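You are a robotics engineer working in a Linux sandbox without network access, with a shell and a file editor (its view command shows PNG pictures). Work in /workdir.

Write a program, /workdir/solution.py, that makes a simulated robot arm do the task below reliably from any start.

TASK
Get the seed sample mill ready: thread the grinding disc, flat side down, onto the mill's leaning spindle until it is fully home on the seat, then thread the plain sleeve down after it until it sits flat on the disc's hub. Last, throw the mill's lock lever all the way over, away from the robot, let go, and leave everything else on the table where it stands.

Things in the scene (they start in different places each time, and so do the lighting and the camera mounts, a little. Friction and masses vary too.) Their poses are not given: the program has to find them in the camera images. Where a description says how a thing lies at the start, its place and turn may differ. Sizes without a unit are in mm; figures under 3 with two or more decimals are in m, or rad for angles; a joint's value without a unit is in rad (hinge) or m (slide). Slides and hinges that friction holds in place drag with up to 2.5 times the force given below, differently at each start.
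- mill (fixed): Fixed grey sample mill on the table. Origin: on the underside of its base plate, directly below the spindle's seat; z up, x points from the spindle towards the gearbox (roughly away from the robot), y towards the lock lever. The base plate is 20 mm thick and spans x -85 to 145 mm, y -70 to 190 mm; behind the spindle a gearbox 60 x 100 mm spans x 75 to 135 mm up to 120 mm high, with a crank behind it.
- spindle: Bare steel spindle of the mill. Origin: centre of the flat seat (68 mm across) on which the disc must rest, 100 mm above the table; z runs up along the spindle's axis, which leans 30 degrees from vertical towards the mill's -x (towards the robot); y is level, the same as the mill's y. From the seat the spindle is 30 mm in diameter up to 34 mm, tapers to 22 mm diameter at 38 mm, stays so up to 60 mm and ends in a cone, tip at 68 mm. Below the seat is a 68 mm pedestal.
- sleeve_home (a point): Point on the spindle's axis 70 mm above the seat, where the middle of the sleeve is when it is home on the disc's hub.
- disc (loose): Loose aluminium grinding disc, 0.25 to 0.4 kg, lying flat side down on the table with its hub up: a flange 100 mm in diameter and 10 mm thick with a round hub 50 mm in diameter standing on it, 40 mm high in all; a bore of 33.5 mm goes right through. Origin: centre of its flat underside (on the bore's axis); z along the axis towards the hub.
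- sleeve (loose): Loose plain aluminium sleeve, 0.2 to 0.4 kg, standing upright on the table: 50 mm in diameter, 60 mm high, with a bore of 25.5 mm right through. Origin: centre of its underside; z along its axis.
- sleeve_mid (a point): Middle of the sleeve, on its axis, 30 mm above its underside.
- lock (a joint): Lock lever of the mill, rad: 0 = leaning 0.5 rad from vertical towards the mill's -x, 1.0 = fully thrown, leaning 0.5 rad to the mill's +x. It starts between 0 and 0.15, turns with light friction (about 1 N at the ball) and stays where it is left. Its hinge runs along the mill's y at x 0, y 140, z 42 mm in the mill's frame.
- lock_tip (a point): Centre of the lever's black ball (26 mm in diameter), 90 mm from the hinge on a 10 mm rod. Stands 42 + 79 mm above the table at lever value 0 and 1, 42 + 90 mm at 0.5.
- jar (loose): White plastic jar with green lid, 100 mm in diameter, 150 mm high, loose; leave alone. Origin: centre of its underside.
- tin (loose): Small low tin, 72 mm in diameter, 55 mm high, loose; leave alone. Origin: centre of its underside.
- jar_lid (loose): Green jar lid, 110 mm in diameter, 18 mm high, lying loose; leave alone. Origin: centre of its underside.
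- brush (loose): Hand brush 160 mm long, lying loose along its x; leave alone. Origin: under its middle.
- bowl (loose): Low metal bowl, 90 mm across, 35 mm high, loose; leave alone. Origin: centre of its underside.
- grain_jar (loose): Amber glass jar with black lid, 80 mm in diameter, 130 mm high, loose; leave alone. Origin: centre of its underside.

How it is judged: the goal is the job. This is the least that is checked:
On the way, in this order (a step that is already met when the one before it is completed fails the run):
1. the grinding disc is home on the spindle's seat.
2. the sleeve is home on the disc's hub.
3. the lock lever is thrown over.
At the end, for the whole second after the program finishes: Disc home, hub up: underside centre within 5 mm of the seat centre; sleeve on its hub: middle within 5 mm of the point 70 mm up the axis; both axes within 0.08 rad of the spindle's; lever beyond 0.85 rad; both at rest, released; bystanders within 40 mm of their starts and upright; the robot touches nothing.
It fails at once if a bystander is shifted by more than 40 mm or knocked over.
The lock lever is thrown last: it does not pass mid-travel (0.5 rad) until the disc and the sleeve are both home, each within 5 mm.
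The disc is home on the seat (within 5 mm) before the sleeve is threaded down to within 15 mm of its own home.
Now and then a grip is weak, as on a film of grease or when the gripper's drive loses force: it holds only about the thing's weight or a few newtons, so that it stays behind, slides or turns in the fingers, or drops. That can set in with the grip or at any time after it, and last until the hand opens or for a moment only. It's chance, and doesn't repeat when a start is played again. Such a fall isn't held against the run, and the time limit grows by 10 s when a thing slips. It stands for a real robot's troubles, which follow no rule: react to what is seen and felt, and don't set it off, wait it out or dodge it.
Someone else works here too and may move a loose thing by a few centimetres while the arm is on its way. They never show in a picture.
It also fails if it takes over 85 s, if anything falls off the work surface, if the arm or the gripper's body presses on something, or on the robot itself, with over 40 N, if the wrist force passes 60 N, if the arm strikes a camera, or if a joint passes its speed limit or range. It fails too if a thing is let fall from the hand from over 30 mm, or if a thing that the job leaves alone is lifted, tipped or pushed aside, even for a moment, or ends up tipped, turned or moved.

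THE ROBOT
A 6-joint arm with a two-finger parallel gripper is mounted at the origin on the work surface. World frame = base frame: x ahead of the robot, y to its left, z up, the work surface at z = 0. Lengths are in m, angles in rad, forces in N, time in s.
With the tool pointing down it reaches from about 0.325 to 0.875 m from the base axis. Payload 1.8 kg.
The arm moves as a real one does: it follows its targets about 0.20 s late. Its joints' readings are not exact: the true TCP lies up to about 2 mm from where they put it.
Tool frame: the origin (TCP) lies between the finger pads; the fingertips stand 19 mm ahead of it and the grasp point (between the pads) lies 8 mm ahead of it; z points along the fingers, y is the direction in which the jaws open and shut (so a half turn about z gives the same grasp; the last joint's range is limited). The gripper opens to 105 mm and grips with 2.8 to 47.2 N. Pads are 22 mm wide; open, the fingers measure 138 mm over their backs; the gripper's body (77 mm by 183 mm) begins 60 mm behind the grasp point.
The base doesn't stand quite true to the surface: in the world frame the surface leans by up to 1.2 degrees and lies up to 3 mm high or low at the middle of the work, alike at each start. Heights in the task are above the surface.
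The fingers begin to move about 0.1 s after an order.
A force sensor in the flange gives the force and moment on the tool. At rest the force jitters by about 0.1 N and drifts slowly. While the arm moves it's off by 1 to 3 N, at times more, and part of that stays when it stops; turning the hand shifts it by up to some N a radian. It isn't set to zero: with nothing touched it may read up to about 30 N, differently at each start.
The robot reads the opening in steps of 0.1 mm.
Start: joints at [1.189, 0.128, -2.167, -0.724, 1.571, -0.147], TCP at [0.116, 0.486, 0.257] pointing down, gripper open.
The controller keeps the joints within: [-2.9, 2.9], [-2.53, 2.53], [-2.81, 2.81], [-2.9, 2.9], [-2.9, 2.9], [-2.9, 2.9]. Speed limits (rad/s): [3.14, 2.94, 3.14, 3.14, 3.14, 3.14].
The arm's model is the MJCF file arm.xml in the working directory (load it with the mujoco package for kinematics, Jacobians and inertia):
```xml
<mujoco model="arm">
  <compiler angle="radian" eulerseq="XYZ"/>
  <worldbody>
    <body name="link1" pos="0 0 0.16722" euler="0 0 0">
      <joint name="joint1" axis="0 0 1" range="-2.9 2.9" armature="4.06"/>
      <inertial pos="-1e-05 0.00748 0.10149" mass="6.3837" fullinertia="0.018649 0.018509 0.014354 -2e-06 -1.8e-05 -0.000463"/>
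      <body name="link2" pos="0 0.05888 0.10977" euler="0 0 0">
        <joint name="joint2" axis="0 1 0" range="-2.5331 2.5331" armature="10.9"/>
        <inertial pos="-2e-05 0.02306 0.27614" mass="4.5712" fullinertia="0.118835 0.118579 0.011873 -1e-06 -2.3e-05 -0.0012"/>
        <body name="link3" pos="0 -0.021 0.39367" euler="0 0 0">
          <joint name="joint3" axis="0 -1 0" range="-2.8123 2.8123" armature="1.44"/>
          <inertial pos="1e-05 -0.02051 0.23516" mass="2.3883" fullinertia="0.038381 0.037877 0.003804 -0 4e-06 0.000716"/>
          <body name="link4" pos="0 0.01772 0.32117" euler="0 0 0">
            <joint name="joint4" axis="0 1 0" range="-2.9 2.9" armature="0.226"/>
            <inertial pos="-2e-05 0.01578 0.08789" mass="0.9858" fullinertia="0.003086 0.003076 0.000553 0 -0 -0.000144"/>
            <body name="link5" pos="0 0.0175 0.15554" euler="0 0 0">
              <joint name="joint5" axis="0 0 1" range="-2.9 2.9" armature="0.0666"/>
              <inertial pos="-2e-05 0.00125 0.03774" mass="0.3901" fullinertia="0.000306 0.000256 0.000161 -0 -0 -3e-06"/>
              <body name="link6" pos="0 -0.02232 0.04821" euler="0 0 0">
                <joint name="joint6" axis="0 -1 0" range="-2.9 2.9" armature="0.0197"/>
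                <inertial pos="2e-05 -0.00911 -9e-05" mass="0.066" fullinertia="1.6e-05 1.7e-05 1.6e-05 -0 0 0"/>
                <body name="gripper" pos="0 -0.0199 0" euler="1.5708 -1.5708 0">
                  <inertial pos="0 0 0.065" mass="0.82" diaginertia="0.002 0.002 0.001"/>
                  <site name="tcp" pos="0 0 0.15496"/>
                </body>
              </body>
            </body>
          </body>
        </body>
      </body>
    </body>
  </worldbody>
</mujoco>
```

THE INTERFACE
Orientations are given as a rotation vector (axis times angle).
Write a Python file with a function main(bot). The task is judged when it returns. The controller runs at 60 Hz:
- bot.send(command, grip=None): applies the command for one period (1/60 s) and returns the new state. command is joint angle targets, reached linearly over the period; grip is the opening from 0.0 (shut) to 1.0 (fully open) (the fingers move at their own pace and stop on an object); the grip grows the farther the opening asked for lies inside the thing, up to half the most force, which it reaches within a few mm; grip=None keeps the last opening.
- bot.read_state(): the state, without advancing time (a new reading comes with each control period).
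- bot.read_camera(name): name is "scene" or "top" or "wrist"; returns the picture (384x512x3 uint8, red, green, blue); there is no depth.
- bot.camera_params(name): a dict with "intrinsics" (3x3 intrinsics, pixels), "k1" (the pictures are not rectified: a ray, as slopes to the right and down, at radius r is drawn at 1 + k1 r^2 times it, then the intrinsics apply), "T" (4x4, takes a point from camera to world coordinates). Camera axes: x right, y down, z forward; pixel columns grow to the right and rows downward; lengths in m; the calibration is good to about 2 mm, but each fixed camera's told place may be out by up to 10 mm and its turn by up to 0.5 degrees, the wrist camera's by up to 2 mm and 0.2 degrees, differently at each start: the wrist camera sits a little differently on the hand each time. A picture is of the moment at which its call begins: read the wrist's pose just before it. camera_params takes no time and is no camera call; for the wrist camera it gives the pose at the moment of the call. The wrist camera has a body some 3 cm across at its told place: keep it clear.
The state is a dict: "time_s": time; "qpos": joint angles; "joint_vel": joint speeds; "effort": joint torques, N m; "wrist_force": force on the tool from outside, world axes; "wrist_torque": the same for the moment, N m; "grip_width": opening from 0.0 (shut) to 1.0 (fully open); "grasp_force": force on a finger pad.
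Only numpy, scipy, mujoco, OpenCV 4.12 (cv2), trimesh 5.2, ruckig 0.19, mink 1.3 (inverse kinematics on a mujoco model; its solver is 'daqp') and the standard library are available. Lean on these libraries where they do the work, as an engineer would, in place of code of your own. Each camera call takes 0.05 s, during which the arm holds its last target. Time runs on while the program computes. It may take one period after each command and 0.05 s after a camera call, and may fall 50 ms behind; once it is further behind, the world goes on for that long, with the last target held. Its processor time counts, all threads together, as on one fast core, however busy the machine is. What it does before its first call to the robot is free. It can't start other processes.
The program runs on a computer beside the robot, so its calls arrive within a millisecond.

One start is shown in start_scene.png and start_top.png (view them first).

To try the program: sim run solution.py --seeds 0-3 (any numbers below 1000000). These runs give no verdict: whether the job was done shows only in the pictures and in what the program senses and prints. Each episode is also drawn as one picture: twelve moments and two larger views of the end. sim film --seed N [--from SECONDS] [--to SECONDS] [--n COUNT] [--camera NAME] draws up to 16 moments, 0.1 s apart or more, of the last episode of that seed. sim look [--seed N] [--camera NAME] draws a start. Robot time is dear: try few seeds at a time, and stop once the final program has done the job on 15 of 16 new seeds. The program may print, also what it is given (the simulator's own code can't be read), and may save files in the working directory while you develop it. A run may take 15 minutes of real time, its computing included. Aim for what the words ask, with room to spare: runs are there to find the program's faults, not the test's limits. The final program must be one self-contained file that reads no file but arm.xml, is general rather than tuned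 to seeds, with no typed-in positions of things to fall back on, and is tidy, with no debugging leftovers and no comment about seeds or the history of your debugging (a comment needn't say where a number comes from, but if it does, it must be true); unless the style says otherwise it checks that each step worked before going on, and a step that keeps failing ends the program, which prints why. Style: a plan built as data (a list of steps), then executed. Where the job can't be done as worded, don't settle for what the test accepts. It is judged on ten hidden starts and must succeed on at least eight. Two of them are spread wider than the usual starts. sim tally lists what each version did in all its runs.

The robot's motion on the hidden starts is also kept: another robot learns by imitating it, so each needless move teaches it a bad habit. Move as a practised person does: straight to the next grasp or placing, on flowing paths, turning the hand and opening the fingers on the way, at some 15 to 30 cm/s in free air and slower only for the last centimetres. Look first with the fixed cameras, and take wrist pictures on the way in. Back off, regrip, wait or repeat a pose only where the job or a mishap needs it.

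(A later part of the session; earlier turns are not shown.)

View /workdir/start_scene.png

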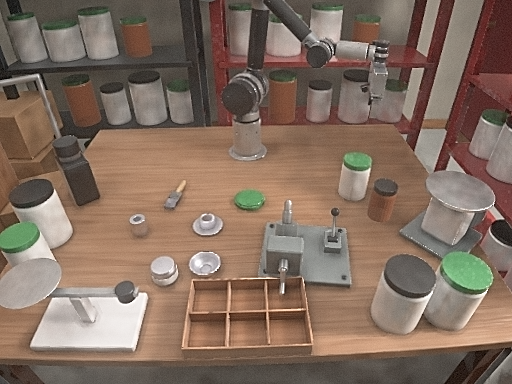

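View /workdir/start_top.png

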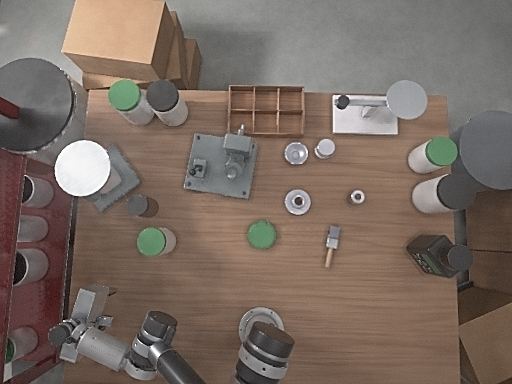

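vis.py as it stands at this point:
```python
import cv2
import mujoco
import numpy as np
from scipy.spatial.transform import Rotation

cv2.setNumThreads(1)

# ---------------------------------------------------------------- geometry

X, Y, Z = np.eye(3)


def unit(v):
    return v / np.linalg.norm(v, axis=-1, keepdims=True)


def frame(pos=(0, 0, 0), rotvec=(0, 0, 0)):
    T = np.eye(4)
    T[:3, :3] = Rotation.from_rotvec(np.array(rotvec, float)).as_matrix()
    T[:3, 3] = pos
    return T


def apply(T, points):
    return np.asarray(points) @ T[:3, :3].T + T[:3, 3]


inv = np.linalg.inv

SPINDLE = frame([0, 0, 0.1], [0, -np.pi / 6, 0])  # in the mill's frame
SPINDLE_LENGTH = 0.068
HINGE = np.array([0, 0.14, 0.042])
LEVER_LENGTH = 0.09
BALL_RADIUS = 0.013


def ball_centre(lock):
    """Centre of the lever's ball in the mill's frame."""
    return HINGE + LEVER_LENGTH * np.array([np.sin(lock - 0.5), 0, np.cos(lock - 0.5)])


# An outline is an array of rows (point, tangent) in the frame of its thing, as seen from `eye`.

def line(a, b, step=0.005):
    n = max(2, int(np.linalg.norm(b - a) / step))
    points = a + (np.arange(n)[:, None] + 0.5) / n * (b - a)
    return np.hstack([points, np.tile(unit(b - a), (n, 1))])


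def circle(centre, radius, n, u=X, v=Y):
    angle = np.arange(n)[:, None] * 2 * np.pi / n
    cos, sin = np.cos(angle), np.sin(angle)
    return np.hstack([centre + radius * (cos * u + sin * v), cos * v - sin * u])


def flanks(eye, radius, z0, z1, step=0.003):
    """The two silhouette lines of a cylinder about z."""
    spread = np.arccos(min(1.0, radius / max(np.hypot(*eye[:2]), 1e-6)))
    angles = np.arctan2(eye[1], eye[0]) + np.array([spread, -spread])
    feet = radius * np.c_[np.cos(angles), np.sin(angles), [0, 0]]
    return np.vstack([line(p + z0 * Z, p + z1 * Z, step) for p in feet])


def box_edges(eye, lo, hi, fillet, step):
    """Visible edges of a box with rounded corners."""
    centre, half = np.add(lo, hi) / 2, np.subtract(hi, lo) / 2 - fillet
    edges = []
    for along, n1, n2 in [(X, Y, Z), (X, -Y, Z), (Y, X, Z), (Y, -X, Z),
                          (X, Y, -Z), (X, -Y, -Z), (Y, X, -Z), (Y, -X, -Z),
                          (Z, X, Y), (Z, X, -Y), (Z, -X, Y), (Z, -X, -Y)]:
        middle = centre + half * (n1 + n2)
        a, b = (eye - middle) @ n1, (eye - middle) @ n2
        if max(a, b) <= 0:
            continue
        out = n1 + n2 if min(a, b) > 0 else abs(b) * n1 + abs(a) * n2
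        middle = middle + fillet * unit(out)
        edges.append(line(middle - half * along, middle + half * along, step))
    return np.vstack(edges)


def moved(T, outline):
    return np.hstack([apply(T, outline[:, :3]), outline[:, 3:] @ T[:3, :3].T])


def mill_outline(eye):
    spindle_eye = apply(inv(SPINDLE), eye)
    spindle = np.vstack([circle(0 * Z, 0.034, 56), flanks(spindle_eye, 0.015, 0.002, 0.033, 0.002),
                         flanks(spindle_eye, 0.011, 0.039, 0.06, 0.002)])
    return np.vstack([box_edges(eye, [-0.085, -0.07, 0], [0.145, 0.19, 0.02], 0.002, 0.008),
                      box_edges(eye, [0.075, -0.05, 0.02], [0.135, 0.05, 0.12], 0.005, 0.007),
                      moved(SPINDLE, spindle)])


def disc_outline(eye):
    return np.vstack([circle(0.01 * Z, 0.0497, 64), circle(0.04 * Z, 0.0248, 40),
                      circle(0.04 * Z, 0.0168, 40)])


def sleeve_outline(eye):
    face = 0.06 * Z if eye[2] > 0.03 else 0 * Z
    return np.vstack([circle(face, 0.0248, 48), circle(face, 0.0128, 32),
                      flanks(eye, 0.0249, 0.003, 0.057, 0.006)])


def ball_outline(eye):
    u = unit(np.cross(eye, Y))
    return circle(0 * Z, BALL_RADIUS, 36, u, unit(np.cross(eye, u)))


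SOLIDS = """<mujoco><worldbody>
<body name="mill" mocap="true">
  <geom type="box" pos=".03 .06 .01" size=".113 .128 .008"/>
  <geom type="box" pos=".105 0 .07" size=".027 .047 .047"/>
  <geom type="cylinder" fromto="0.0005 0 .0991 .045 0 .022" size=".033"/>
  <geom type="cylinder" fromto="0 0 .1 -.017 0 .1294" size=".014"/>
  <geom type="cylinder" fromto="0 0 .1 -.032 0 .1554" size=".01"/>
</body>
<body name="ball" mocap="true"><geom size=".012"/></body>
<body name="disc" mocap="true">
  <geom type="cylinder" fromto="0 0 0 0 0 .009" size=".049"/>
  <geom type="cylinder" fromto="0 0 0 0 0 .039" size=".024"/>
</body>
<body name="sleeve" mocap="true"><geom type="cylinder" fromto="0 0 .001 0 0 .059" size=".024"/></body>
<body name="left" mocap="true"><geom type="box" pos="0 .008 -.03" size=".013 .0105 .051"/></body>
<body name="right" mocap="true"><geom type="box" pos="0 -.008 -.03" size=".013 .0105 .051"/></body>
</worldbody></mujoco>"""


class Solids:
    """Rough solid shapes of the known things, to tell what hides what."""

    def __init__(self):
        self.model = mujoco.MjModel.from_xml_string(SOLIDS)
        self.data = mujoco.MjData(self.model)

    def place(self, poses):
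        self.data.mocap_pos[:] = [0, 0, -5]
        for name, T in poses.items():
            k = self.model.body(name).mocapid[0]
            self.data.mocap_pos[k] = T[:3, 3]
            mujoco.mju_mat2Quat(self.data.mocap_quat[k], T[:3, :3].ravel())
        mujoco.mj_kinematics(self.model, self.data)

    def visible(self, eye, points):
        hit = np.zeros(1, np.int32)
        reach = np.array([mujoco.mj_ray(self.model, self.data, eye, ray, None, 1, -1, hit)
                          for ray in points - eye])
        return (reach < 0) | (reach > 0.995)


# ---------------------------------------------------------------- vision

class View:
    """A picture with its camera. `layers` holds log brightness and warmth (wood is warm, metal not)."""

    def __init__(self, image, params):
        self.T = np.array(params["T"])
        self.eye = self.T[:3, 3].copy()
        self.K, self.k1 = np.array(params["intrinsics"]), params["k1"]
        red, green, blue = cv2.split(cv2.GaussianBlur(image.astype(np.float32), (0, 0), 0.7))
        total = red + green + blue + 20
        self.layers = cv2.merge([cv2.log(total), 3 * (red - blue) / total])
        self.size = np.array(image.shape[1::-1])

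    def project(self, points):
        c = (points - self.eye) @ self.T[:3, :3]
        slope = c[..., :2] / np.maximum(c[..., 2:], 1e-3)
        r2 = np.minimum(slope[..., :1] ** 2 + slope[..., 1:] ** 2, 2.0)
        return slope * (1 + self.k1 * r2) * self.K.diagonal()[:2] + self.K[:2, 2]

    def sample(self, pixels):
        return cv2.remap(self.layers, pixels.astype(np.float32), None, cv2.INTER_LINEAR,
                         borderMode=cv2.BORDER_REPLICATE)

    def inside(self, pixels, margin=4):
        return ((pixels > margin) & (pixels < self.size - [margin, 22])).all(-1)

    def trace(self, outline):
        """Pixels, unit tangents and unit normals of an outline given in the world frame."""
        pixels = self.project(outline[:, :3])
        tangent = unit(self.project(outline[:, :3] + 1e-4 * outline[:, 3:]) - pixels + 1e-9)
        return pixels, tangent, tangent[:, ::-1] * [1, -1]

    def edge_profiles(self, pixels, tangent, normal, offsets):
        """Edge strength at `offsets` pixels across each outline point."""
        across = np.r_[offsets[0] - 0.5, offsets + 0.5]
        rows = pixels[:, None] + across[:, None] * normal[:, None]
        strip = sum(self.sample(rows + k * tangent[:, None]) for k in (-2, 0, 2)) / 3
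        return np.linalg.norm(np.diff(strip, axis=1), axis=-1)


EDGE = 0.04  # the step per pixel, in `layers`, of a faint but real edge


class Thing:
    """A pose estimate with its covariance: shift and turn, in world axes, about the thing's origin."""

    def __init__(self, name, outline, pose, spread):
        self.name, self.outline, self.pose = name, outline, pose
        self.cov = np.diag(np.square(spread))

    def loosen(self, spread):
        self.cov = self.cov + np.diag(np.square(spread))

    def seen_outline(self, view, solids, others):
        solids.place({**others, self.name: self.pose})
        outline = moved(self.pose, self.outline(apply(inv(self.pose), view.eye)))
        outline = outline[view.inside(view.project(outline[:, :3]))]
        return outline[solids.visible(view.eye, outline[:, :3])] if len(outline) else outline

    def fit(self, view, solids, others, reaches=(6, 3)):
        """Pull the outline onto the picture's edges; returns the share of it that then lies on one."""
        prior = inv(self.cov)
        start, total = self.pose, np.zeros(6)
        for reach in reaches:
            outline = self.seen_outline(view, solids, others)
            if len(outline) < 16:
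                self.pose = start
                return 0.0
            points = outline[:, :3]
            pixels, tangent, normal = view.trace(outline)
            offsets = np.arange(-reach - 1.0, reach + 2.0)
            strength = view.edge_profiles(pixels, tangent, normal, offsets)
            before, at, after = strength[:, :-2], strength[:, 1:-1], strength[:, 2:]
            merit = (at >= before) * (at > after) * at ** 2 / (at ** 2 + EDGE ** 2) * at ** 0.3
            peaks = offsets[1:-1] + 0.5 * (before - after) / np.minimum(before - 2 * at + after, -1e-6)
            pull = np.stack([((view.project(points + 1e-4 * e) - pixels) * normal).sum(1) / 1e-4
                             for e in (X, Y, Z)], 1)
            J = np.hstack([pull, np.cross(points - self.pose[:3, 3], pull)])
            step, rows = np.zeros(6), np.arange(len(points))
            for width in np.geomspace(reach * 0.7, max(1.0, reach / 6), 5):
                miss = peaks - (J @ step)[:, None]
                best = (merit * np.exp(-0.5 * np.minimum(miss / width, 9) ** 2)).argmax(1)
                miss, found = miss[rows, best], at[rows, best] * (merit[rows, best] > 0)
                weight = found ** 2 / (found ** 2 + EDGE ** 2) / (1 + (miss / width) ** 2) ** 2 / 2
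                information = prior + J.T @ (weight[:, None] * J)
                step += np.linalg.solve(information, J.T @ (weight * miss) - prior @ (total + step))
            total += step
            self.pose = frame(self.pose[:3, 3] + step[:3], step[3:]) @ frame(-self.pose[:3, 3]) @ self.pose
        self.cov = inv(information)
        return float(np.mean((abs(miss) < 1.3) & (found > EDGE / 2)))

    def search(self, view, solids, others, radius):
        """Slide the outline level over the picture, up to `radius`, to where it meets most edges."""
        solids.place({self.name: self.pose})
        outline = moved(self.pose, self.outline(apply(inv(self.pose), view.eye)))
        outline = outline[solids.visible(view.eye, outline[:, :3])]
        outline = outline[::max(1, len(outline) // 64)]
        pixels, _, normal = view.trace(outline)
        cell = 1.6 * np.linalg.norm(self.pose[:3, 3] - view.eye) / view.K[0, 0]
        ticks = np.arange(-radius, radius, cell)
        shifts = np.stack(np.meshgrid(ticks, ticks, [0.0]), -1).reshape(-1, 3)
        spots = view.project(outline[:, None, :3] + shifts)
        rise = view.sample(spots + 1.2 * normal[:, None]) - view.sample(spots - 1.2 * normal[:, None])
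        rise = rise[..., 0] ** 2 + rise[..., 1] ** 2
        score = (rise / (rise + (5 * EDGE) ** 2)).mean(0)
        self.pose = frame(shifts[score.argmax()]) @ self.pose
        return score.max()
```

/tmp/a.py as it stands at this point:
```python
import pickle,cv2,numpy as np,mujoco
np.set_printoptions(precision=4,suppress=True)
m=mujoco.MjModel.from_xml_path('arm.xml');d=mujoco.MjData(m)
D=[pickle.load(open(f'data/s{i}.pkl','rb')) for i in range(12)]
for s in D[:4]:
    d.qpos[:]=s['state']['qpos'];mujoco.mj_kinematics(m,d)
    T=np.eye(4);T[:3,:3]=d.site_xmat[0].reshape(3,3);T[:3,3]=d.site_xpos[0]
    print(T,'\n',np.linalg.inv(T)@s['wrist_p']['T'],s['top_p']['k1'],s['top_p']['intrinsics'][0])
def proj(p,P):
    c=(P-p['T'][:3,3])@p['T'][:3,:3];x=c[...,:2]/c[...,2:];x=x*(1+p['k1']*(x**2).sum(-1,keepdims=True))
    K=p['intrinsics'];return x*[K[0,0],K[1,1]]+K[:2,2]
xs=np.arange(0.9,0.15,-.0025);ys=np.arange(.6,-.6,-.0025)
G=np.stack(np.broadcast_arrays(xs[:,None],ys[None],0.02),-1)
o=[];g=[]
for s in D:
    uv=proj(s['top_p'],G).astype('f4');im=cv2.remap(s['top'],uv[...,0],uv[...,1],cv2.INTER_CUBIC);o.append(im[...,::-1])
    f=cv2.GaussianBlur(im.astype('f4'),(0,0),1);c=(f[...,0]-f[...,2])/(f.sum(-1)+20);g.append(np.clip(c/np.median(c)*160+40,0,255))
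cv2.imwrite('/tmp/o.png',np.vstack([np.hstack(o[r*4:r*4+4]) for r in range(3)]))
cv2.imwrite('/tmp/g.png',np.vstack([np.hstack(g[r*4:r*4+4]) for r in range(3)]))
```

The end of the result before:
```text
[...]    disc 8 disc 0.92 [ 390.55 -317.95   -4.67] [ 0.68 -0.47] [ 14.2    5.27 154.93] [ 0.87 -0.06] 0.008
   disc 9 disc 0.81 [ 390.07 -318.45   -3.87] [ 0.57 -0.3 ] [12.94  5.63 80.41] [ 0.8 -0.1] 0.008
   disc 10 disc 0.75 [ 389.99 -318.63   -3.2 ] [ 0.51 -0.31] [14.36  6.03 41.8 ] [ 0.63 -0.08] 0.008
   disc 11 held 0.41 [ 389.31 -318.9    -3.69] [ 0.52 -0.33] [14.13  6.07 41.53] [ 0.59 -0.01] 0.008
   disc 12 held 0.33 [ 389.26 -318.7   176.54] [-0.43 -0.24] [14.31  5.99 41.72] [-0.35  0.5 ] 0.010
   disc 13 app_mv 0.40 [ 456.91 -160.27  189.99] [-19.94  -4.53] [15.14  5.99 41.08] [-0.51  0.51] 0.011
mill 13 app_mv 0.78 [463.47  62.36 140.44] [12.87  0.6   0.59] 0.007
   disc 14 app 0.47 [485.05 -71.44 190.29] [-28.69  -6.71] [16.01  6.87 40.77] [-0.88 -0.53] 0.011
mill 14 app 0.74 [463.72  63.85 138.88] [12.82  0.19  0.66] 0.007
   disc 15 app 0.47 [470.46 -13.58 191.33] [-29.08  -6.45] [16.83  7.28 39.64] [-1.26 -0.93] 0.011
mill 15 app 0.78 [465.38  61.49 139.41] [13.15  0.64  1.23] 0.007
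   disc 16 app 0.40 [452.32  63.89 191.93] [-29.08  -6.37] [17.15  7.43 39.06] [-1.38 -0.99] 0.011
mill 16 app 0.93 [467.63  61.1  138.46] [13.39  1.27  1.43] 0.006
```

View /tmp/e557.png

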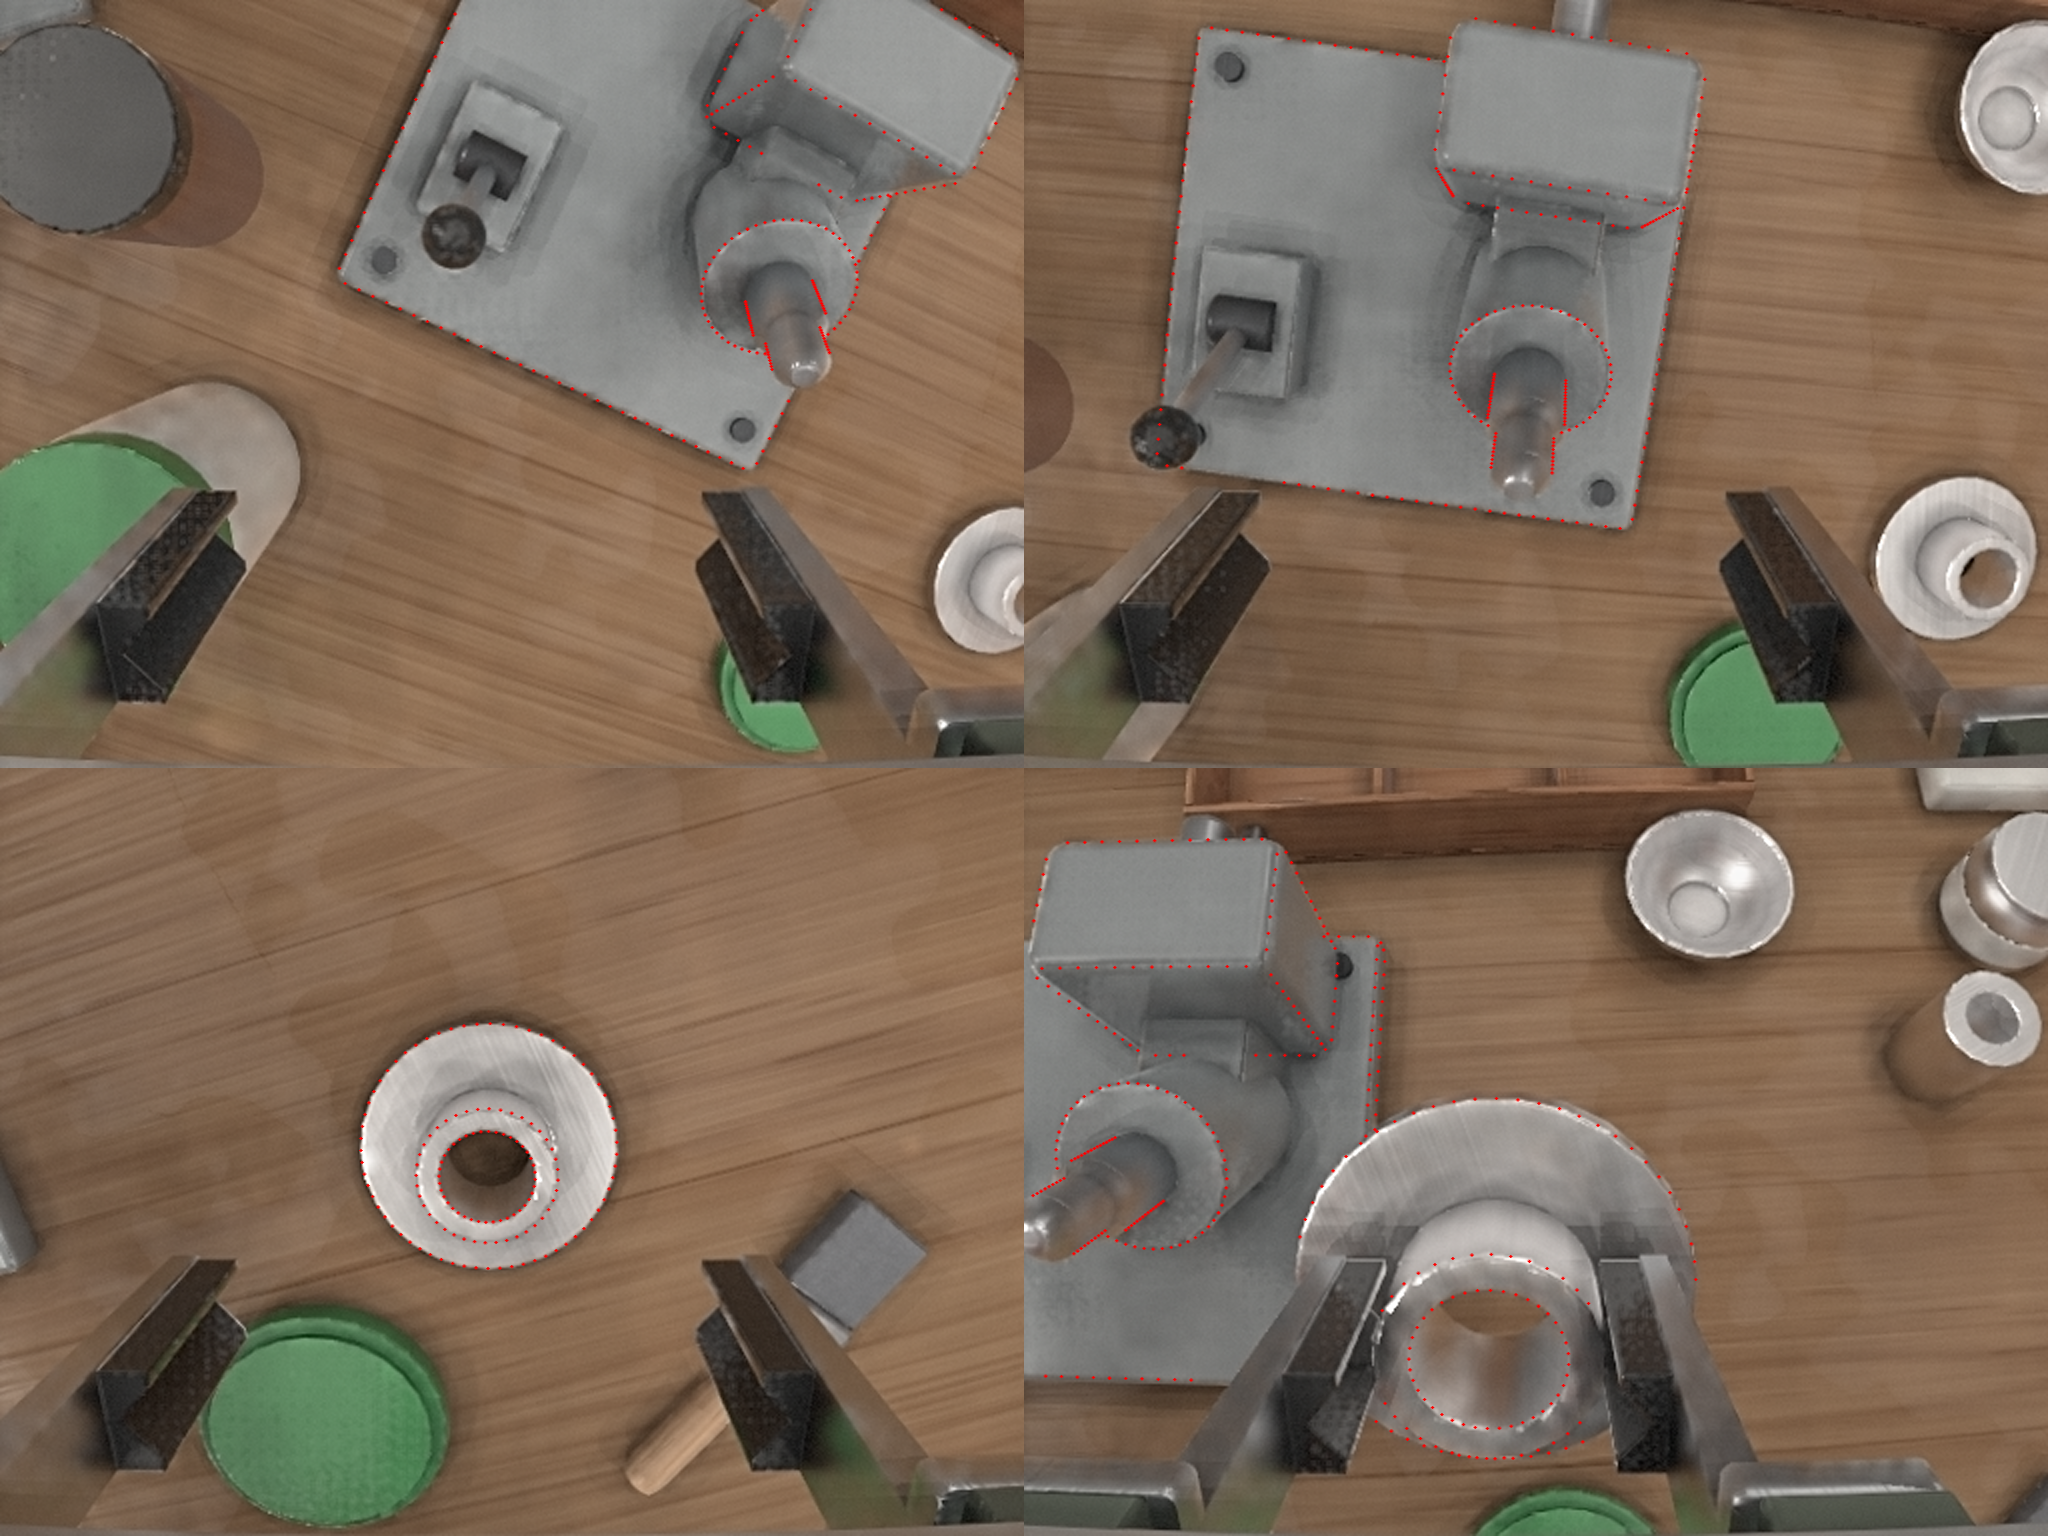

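```bash
cd /workdir; python - <<'E'
s=open('vis.py').read()
s=s[s.index('# ---------------------------------------------------------------- geometry'):s.index('SOLIDS =')]
open('p1.py','w').write('''"""Thread the grinding disc and the sleeve onto the mill's spindle, then throw the lock lever.

The top camera gives rough places. Wrist pictures taken on the way refine them, by fitting each
thing's outline to the picture's edges, and show how a part sits in the fingers. PLAN, at the end
of the file, lists the steps.
"""
import copy
from collections import Counter, namedtuple

import cv2
import mink
import mujoco
import numpy as np
import ruckig
from scipy.spatial.transform import Rotation

cv2.setNumThreads(1)

'''+s)
E
cat > p2.py <<'E'
SOLIDS = """<mujoco><worldbody>
<body name="mill" mocap="true">
  <geom type="box" pos=".03 .06 .01" size=".113 .128 .008"/>
  <geom type="box" pos=".105 0 .07" size=".027 .047 .047"/>
  <geom type="box" pos="0 .14 .03" size=".028 .019 .011"/>
  <geom type="cylinder" fromto=".0005 0 .0991 .045 0 .022" size=".033"/>
  <geom type="cylinder" fromto="0 0 .1 -.017 0 .1294" size=".014"/>
  <geom type="cylinder" fromto="0 0 .1 -.032 0 .1554" size=".01"/>
</body>
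<body name="ball" mocap="true"><geom size=".012"/></body>
<body name="disc" mocap="true">
  <geom type="cylinder" fromto="0 0 .001 0 0 .009" size=".049"/>
  <geom type="cylinder" fromto="0 0 .001 0 0 .039" size=".024"/>
</body>
<body name="sleeve" mocap="true"><geom type="cylinder" fromto="0 0 .001 0 0 .059" size=".024"/></body>
<body name="left" mocap="true"><geom type="box" pos="0 .008 -.03" size=".012 .0095 .05"/></body>
<body name="right" mocap="true"><geom type="box" pos="0 -.008 -.03" size=".012 .0095 .05"/></body>
<body name="palm" mocap="true">
  <geom type="box" pos="0 0 -.102" size=".0385 .0915 .05"/>
  <geom pos=".083 .012 -.135" size=".025"/>
</body>
</worldbody></mujoco>"""


def fingers(hand, opening):
    return {"left": hand @ frame(opening / 2 * Y), "right": hand @ frame(-opening / 2 * Y)}


class Solids:
    """Rough solid shapes of the known things, to tell what hides what and where the hand fits."""

    def __init__(self):
        self.model = mujoco.MjModel.from_xml_string(SOLIDS)
        self.data = mujoco.MjData(self.model)

    def place(self, poses):
        self.data.mocap_pos[:] = [0, 0, -5]
        for name, T in poses.items():
            k = self.model.body(name).mocapid[0]
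            self.data.mocap_pos[k] = T[:3, 3]
            mujoco.mju_mat2Quat(self.data.mocap_quat[k], T[:3, :3].ravel())
        mujoco.mj_kinematics(self.model, self.data)

    def visible(self, poses, eye, points):
        self.place(poses)
        hit = np.zeros(1, np.int32)
        reach = np.array([mujoco.mj_ray(self.model, self.data, eye, ray, None, 1, -1, hit)
                          for ray in points - eye])
        return (reach < 0) | (reach > 0.995)

    def gap(self, these, those, most=0.03):
        """Least distance between two groups of placed things."""
        self.place({**these, **those})
        a, b = ([g for body in map(self.model.body, group)
                 for g in range(body.geomadr[0], body.geomadr[0] + body.geomnum[0])]
                for group in (these, those))
        return min(mujoco.mj_geomDistance(self.model, self.data, i, j, most, None) for i in a for j in b)


solids = Solids()

# ---------------------------------------------------------------- vision

EDGE = 0.04  # the step per pixel, in a view's layers, of a faint but real edge


class View:
    """A picture with its camera.

    `layers` holds log brightness and warmth (wood is warm, metal is not); `blockers` holds the poses
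    of the solids that may hide something in it.
    """

    def __init__(self, image, params, blockers):
        self.T, self.K, self.k1 = np.array(params["T"]), np.array(params["intrinsics"]), float(params["k1"])
        self.blockers = blockers
        red, green, blue = cv2.split(cv2.GaussianBlur(image.astype(np.float32), (0, 0), 0.7))
        total = red + green + blue + 20
        self.layers = cv2.merge([cv2.log(total), 3 * (red - blue) / total])
        self.size = np.array(image.shape[1::-1])

    @property
    def eye(self):
        return self.T[:3, 3].copy()

    def within(self, T):
        """The same view, with the frame T in place of the world."""
        view = copy.copy(self)
        view.T = inv(T) @ self.T
        view.blockers = {name: inv(T) @ pose for name, pose in self.blockers.items()}
        return view

    def pixels(self, x, y, z):
        z = np.maximum(z, 1e-3)
        x, y = x / z, y / z
        gain = 1 + self.k1 * np.minimum(x * x + y * y, 2.0)
        (fx, _, cx), (_, fy, cy) = self.K[:2].tolist()
        return x * gain * fx + cx, y * gain * fy + cy

    def project(self, points):
        return np.stack(self.pixels(*np.moveaxis(apply(inv(self.T), points), -1, 0)), -1)

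    def sample(self, u, v):
        return cv2.remap(self.layers, np.asarray(u, np.float32), np.asarray(v, np.float32),
                         cv2.INTER_LINEAR, borderMode=cv2.BORDER_REPLICATE)

    def shows(self, points, margin=4):
        """Which points lie in the picture, above the strip at its foot that the gripper's body fills."""
        pixels = self.project(points)
        return ((pixels > margin) & (pixels < self.size - [margin, margin + 18])).all(-1)

    def trace(self, outline):
        """Pixels, unit tangents and unit normals of an outline."""
        pixels = self.project(outline[:, :3])
        tangent = unit(self.project(outline[:, :3] + 1e-4 * outline[:, 3:]) - pixels + 1e-9)
        return pixels, tangent, tangent[:, ::-1] * [1, -1]

    def edge_profiles(self, pixels, tangent, normal, offsets):
        """Edge strength at `offsets` pixels across each outline point."""
        across = np.r_[offsets[0] - 0.5, offsets + 0.5]
        rows = pixels.T[..., None] + across * normal.T[..., None]
        strip = sum(self.sample(*(rows + k * tangent.T[..., None])) for k in (-2, 0, 2)) / 3
        return np.linalg.norm(np.diff(strip, axis=1), axis=-1)

    def edge_scores(self, outline, shifts):
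        """How well the outline meets edges (0 to 1) when moved by each of the shifts."""
        normal = self.trace(outline)[2].T[..., None].astype(np.float32)
        points = apply(inv(self.T), outline[:, :3]).T.astype(np.float32)
        moves = (shifts @ self.T[:3, :3]).T.astype(np.float32)
        u, v = self.pixels(*(points[:, :, None] + moves[:, None]))
        rise = (self.sample(u + normal[0], v + normal[1]) - self.sample(u - normal[0], v - normal[1])) ** 2
        rise = rise[..., 0] + rise[..., 1]
        return (rise / (rise + (4 * EDGE) ** 2)).mean(0)


def grid(*ticks):
    return np.stack(np.meshgrid(*ticks, indexing="ij"), -1).reshape(-1, 3)


class Thing:
    """A pose estimate, with the covariance of its shift and of its turn about its own origin."""

    def __init__(self, name, outline, pose, spread):
        self.name, self.outline, self.pose = name, outline, pose
        self.cov = np.diag(np.square(spread))

    def loosen(self, spread):
        self.cov = self.cov + np.diag(np.square(spread))

    def seen_outline(self, view, pose, most=None):
        """The part of the outline that shows; with `most`, about so many points that face the camera."""
        outline = moved(pose, self.outline(apply(inv(pose), view.eye)))
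        if most:
            outline, blockers = outline[::max(1, len(outline) // most)], {}
        else:
            outline, blockers = outline[view.shows(outline[:, :3])], view.blockers
        return outline[solids.visible({**blockers, self.name: pose}, view.eye, outline[:, :3])]

    def search(self, view, poses, shifts):
        """Take whichever of the poses, moved by whichever of the shifts, meets most edges."""
        scores = np.array([view.edge_scores(self.seen_outline(view, pose, 44), shifts) for pose in poses])
        i, j = np.unravel_index(scores.argmax(), scores.shape)
        self.pose = frame(shifts[j]) @ poses[i]

    def search_level(self, view, radius):
        cell = 1.7 * np.linalg.norm(self.pose[:3, 3] - view.eye) / view.K[0, 0]
        ticks = np.arange(-radius, radius, max(cell, radius / 45))
        self.search(view, [self.pose], grid(ticks, ticks, [0.0]))

    def fit(self, view, reaches=(6, 3)):
        """Pull the outline onto the picture's edges; returns the share of it that then lies on one."""
        prior, total = inv(self.cov), np.zeros(6)
        for reach in reaches:
            outline = self.seen_outline(view, self.pose)
            if len(outline) < 30:
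                return 0.0
            points, rows = outline[:, :3], np.arange(len(outline))
            pixels, tangent, normal = view.trace(outline)
            offsets = np.arange(-reach - 1.0, reach + 2.0)
            strength = view.edge_profiles(pixels, tangent, normal, offsets)
            before, at, after = strength[:, :-2], strength[:, 1:-1], strength[:, 2:]
            merit = (at >= before) * (at > after) * at ** 2.3 / (at ** 2 + EDGE ** 2)
            peaks = offsets[1:-1] + np.clip(0.5 * (before - after) / np.minimum(before - 2 * at + after, -1e-6),
                                            -0.5, 0.5)
            pull = np.stack([((view.project(points + 1e-4 * e) - pixels) * normal).sum(1) / 1e-4
                             for e in (X, Y, Z)], 1)
            J = np.hstack([pull, np.cross(points - self.pose[:3, 3], pull)])
            step = np.zeros(6)
            for width in np.geomspace(reach * 0.7, max(1.0, reach / 6), 5):
                miss = peaks - (J @ step)[:, None]
                best = (merit * np.exp(-0.5 * np.minimum(abs(miss) / width, 9) ** 2)).argmax(1)
                miss, found = miss[rows, best], at[rows, best] * (merit[rows, best] > 0)
                weight = found ** 2 / (found ** 2 + EDGE ** 2) / (1 + (miss / width) ** 2) ** 2 / 2
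                information = prior + J.T @ (weight[:, None] * J)
                step += np.linalg.solve(information, J.T @ (weight * miss) - prior @ (total + step))
            total += step
            self.pose = frame(self.pose[:3, 3] + step[:3], step[3:]) @ frame(-self.pose[:3, 3]) @ self.pose
        self.cov = inv(information)
        return float(np.mean((abs(miss) < 1.3) & (found > EDGE / 2)))

    def refit(self, view, drift, needed, search=None):
        """Update the pose from a view, searching for it if need be. A poor match changes nothing."""
        for lost in (False, True) if search else (False,):
            trial = copy.copy(self)
            trial.loosen(drift)
            if lost:
                search(trial)
            if trial.fit(view, (8, 5, 3) if lost else (6, 3)) >= needed:
                self.pose, self.cov = trial.pose, trial.cov
                return True
        return False


def read_lever(view, mill):
    """The lever's angle at which a dark ball shows best, or None if none shows."""
    angles = np.arange(-0.06, 1.07, 0.01)
    centres = apply(mill, [ball_centre(angle) for angle in angles])
    sight = unit(centres - view.eye)
    u = unit(np.cross(sight, mill[:3, 1]))
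    ring = circle(0 * Z, 1.0, 24)
    spokes = ring[:, :1] * u[:, None] + ring[:, 1:2] * np.cross(sight, u)[:, None]
    inner, outer = (view.sample(*np.moveaxis(view.project(centres[:, None] + r * spokes), -1, 0))[..., 0]
                    for r in (BALL_RADIUS - 0.002, BALL_RADIUS + 0.002))
    score = np.tanh((outer - inner) / 0.4).mean(1) * view.shows(centres, 12)
    return angles[score.argmax()] if score.max() > 0.4 else None


class TableMap:
    """The top camera's picture laid out flat over the arm's reach."""

    CELL = 0.003
    XS, YS = np.arange(0.1, 0.95, CELL), np.arange(-0.7, 0.7, CELL)

    def __init__(self, view):
        self.view = view
        self.cells = grid(self.XS, self.YS, [0.0]).reshape(len(self.XS), len(self.YS), 3)
        self.reachable = abs(np.linalg.norm(self.cells, axis=-1) - 0.58) < 0.3
        self.wood = np.median(view.sample(*view.project(self.cells[::4, ::4]).T)[..., 1])

    def read(self, points):
        """Log brightness, and greyness from 0 (wood) to 1, at a 2-D array of points."""
        light, warmth = cv2.split(self.view.sample(*np.moveaxis(self.view.project(points), -1, 0)))
        return light, np.clip(1 - warmth / self.wood, 0, 1)

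    def contrast(self, layer, inner, outer):
        """Mean over the first ring (from, to) about each cell, less that over the second."""
        n = int(max(inner + outer) / self.CELL) + 1
        radius = np.hypot(*np.mgrid[-n:n + 1, -n:n + 1]) * self.CELL
        a, b = ((radius >= lo) & (radius < hi) for lo, hi in (inner, outer))
        return cv2.filter2D(layer, -1, np.float32(a / a.sum() - b / b.sum()))

    def peak(self, score):
        score = np.where(self.reachable, score, -1)
        return score.max(), self.cells[np.unravel_index(score.argmax(), score.shape)]

    def find_mill(self):
        """(score, pose) of the best grey rectangle of the base plate's size."""
        grey = self.read(self.cells + 0.02 * Z)[1]
        u, v = np.mgrid[-70:71, -70:71] * self.CELL
        found = []
        for yaw in np.arange(-0.72, 0.73, 0.06):
            c, s = np.cos(yaw), np.sin(yaw)
            out = np.maximum(abs(c * u + s * v) - 0.115, abs(c * v - s * u) - 0.13)
            a, b = abs(out + 0.012) < 0.012, abs(out - 0.01) < 0.01
            score, centre = self.peak(cv2.filter2D(grey, -1, np.float32(a / a.sum() - b / b.sum())))
            found.append((score, frame(centre, yaw * Z) @ frame([-0.03, -0.06, 0])))
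        return max(found, key=lambda f: f[0])

    def find_part(self, part):
        """(score, pose) of the best upright part: a grey shape on wood, with a dark or warm bore."""
        grey = self.read(self.cells + part.widest_at * Z)[1]
        body = self.contrast(grey, (0.6 * part.radius, 0.94 * part.radius),
                             (part.radius + 0.005, part.radius + 0.014))
        bore = self.contrast(sum(self.read(self.cells + part.height * Z)),
                             (part.bore + 0.002, 0.024), (0, 0.7 * part.bore))
        score, centre = self.peak(np.minimum(body, 0.8 * bore))
        return score, frame(centre)


# ---------------------------------------------------------------- motion

DT = 1 / 60
FULL_OPENING = 0.105
FINGERTIP = 0.019  # ahead of the TCP
TURN_RADIUS = 0.2  # a radian of turn counts as this much travel
DOWN = frame(rotvec=np.pi * X)
FAST, BRISK = 0.27, 0.17

Leg = namedtuple("Leg", "hand speed")


def to_coords(T):
    """A hand pose as (x, y, z, tilt about x, tilt about y, yaw): coordinates fit to interpolate."""
    hinge = np.cross(Z, -T[:3, 2])
    tilt = hinge / np.sinc(np.arccos(np.clip(-T[2, 2], -1, 1)) / np.pi)
    level = frame(rotvec=-tilt) @ T
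    return np.r_[T[:3, 3], tilt[:2], np.arctan2(level[1, 0], level[0, 0])]


def to_pose(c):
    return frame(c[:3], [c[3], c[4], 0]) @ frame(rotvec=c[5] * Z) @ DOWN


def profile(length, speed):
    """The share of a jerk-limited move covered in each period, and the periods it takes to speed up."""
    move, trajectory = ruckig.InputParameter(1), ruckig.Trajectory(1)
    move.target_position, move.max_velocity = [length], [speed]
    move.max_acceleration, move.max_jerk = [0.7], [4.0]
    ruckig.Ruckig(1).calculate(move, trajectory)
    times = np.linspace(0, trajectory.duration, int(trajectory.duration / DT) + 2)
    shares = np.diff([trajectory.at_time(t)[0][0] for t in times]) / length
    return shares, int(np.argmax(shares > 0.995 * shares.max()))


class Arm:
    """Streams hand poses to the robot.

    `ahead` holds the hand's step for each coming period. Moves and corrections are added into it,
    so they blend into one flowing motion.
    """

    def __init__(self, bot):
        self.config = mink.Configuration(mujoco.MjModel.from_xml_path("arm.xml"))
        self.task = mink.FrameTask("tcp", "site", position_cost=1.0, orientation_cost=0.3)
        self.limits = [mink.ConfigurationLimit(self.config.model, min_distance_from_limits=0.05)]
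        self.bot = bot
        self.sense(bot.read_state())
        self.joints = np.array(self.state["qpos"])
        self.target = to_coords(self.hand)
        self.ahead, self.ramp = np.zeros((0, 6)), 0
        self.clock = self.time
        self.force = np.array(self.state["wrist_force"])
        self.grip = FULL_OPENING

    def sense(self, state):
        self.state, self.time = state, state["time_s"]
        self.opening = state["grip_width"] * FULL_OPENING
        self.config.update(np.array(state["qpos"]))
        self.hand = self.config.get_transform_frame_to_world("tcp", "site").as_matrix()

    def tick(self, lead=0):
        """Run one period. Steps missed while the camera or the program took time are made up."""
        due = int(np.clip(round((self.bot.read_state()["time_s"] - self.clock) / DT), 0, 2)) + 1 + lead
        self.target = self.target + self.ahead[:due].sum(0)
        self.ahead = self.ahead[due:]
        self.task.set_target(mink.SE3.from_matrix(to_pose(self.target)))
        self.config.update(self.joints)
        for _ in range(2):
            step = mink.solve_ik(self.config, [self.task], 1.0, "daqp", 1e-5, limits=self.limits)
            self.config.integrate_inplace(step, 1.0)
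        self.joints = self.config.q
        self.sense(self.bot.send(self.joints, self.grip / FULL_OPENING))
        self.clock = self.time + lead * DT
        self.force += 0.35 * (self.state["wrist_force"] - self.force)

    def wait(self, seconds):
        for _ in range(round(seconds / DT)):
            self.tick()

    def picture(self, camera, blockers):
        """Take a picture, first running a little ahead so that the arm moves on evenly during it."""
        self.tick(lead=1)
        params = self.bot.camera_params(camera)
        return View(self.bot.read_camera(camera), params, {**blockers, **fingers(self.hand, self.opening)})

    @property
    def goal(self):
        return self.target + self.ahead.sum(0)

    @property
    def time_left(self):
        return len(self.ahead) * DT

    def add(self, steps, start):
        self.ahead = np.pad(self.ahead, ((0, max(0, start + len(steps) - len(self.ahead))), (0, 0)))
        self.ahead[start:start + len(steps)] += steps

    def move(self, *legs):
        """Queue straight legs; each speeds up while the one before slows, which rounds the corner."""
        for hand, speed in legs:
            delta = to_coords(hand) - self.goal
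            length = max(np.linalg.norm(delta[:3]), TURN_RADIUS * np.linalg.norm(delta[3:]))
            if length > 1e-4:
                shares, ramp = profile(length, speed)
                self.add(np.outer(shares, delta), max(0, len(self.ahead) - min(ramp, self.ramp)))
                self.ramp = ramp

    def nudge(self, delta, seconds=0.35):
        """Shift all that is queued, smoothly, starting now."""
        bell = np.hanning(round(seconds / DT) + 2)[1:-1]
        self.add(np.outer(bell / bell.sum(), delta), 0)

    def brake(self, seconds=0.25):
        n = min(len(self.ahead), round(seconds / DT))
        self.ahead, self.ramp = self.ahead[:n] * np.linspace(1, 0, n + 2)[1:-1, None], n

    def halt(self):
        """Stop where the hand is, giving up the lead that the targets have on it."""
        self.ahead, self.target = np.zeros((0, 6)), to_coords(self.hand)

    def miss(self):
        """From the hand to its goal."""
        return self.goal[:3] - self.hand[:3, 3]

    def finish(self, tolerance=0.002, patience=0.6):
        while self.time_left:
            self.tick()
        end = self.time + patience
        while self.time < end and np.linalg.norm(self.miss()) > tolerance:
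            self.tick()


E
cat > /tmp/d.py <<'E'
exec(open('p1.py').read()+open('p2.py').read())
import pickle,time
np.set_printoptions(precision=3,suppress=True,linewidth=170)
Part = namedtuple("Part", "radius widest_at height bore")
for i in range(12):
    d=pickle.load(open(f'data/s{i}.pkl','rb'));t=time.process_time()
    m=TableMap(View(d['top'],d['top_p'],{}));s,M=m.find_mill();o=[np.r_[s,M[:2,3],np.arctan2(M[1,0],M[0,0])]]
    for p in [Part(.05,.01,.04,.01675),Part(.025,.06,.06,.01275)]:
        s,P=m.find_part(p);keep=m.reachable.copy();m.reachable&=np.linalg.norm(m.cells-P[:3,3],axis=-1)>.03;s2,P2=m.find_part(p);m.reachable=keep
        o.append(np.r_[s,P[:2,3],s2,P2[:2,3]])
    print(i,*o,'%.2f'%(time.process_time()-t))
E
OPENBLAS_NUM_THREADS=1 python /tmp/d.py
```

```text
0 [ 0.701  0.555  0.13  -0.06 ] [ 0.871  0.46  -0.13   0.357  0.529  0.287] [ 0.816  0.616 -0.241  0.219  0.529  0.293] 0.51
1 [0.708 0.481 0.078 0.24 ] [ 0.865  0.382 -0.304  0.357  0.412  0.215] [ 0.756  0.538 -0.232  0.253  0.568 -0.652] 0.50
2 [ 0.688  0.558  0.101 -0.18 ] [ 0.85   0.424 -0.355  0.3    0.355 -0.265] [ 0.826  0.511 -0.058  0.228  0.268 -0.646] 0.53
3 [0.705 0.485 0.102 0.06 ] [ 0.9    0.466 -0.406  0.329  0.439  0.254] [ 0.78   0.502 -0.232  0.188  0.439  0.26 ] 0.49
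4 [ 0.713  0.582  0.119 -0.18 ] [ 0.883  0.424 -0.253  0.276  0.316 -0.34 ] [ 0.769  0.478 -0.118  0.213  0.595  0.278] 0.52
5 [0.678 0.575 0.092 0.12 ] [ 0.895  0.457 -0.415  0.365  0.397 -0.31 ] [ 0.826  0.478 -0.136  0.236  0.568 -0.664] 0.50
6 [ 0.707  0.558  0.1   -0.06 ] [ 0.871  0.493 -0.1    0.263  0.115  0.692] [ 0.747  0.367 -0.349  0.211  0.553  0.26 ] 0.50
7 [ 0.717  0.462  0.129 -0.12 ] [ 0.922  0.397 -0.364  0.411  0.106  0.698] [ 0.794  0.592 -0.127  0.207  0.574 -0.664] 0.54
8 [0.701 0.551 0.179 0.12 ] [ 0.897  0.532 -0.235  0.36   0.1    0.692] [ 0.716  0.376 -0.343  0.23   0.262 -0.61 ] 0.54
9 [0.685 0.59  0.104 0.12 ] [ 0.815  0.598 -0.184  0.357  0.373 -0.271] [ 0.712  0.466 -0.346  0.197  0.58  -0.661] 0.54
10 [ 0.703  0.588  0.089 -0.18 ] [ 0.922  0.451 -0.352  0.305  0.112  0.698] [ 0.788  0.472 -0.157  0.217  0.568 -0.667] 0.56
11 [ 0.73   0.444  0.239 -0.24 ] [ 0.823  0.493 -0.184  0.316  0.1    0.698] [ 0.716  0.58  -0.34   0.21   0.565 -0.667] 0.56
```

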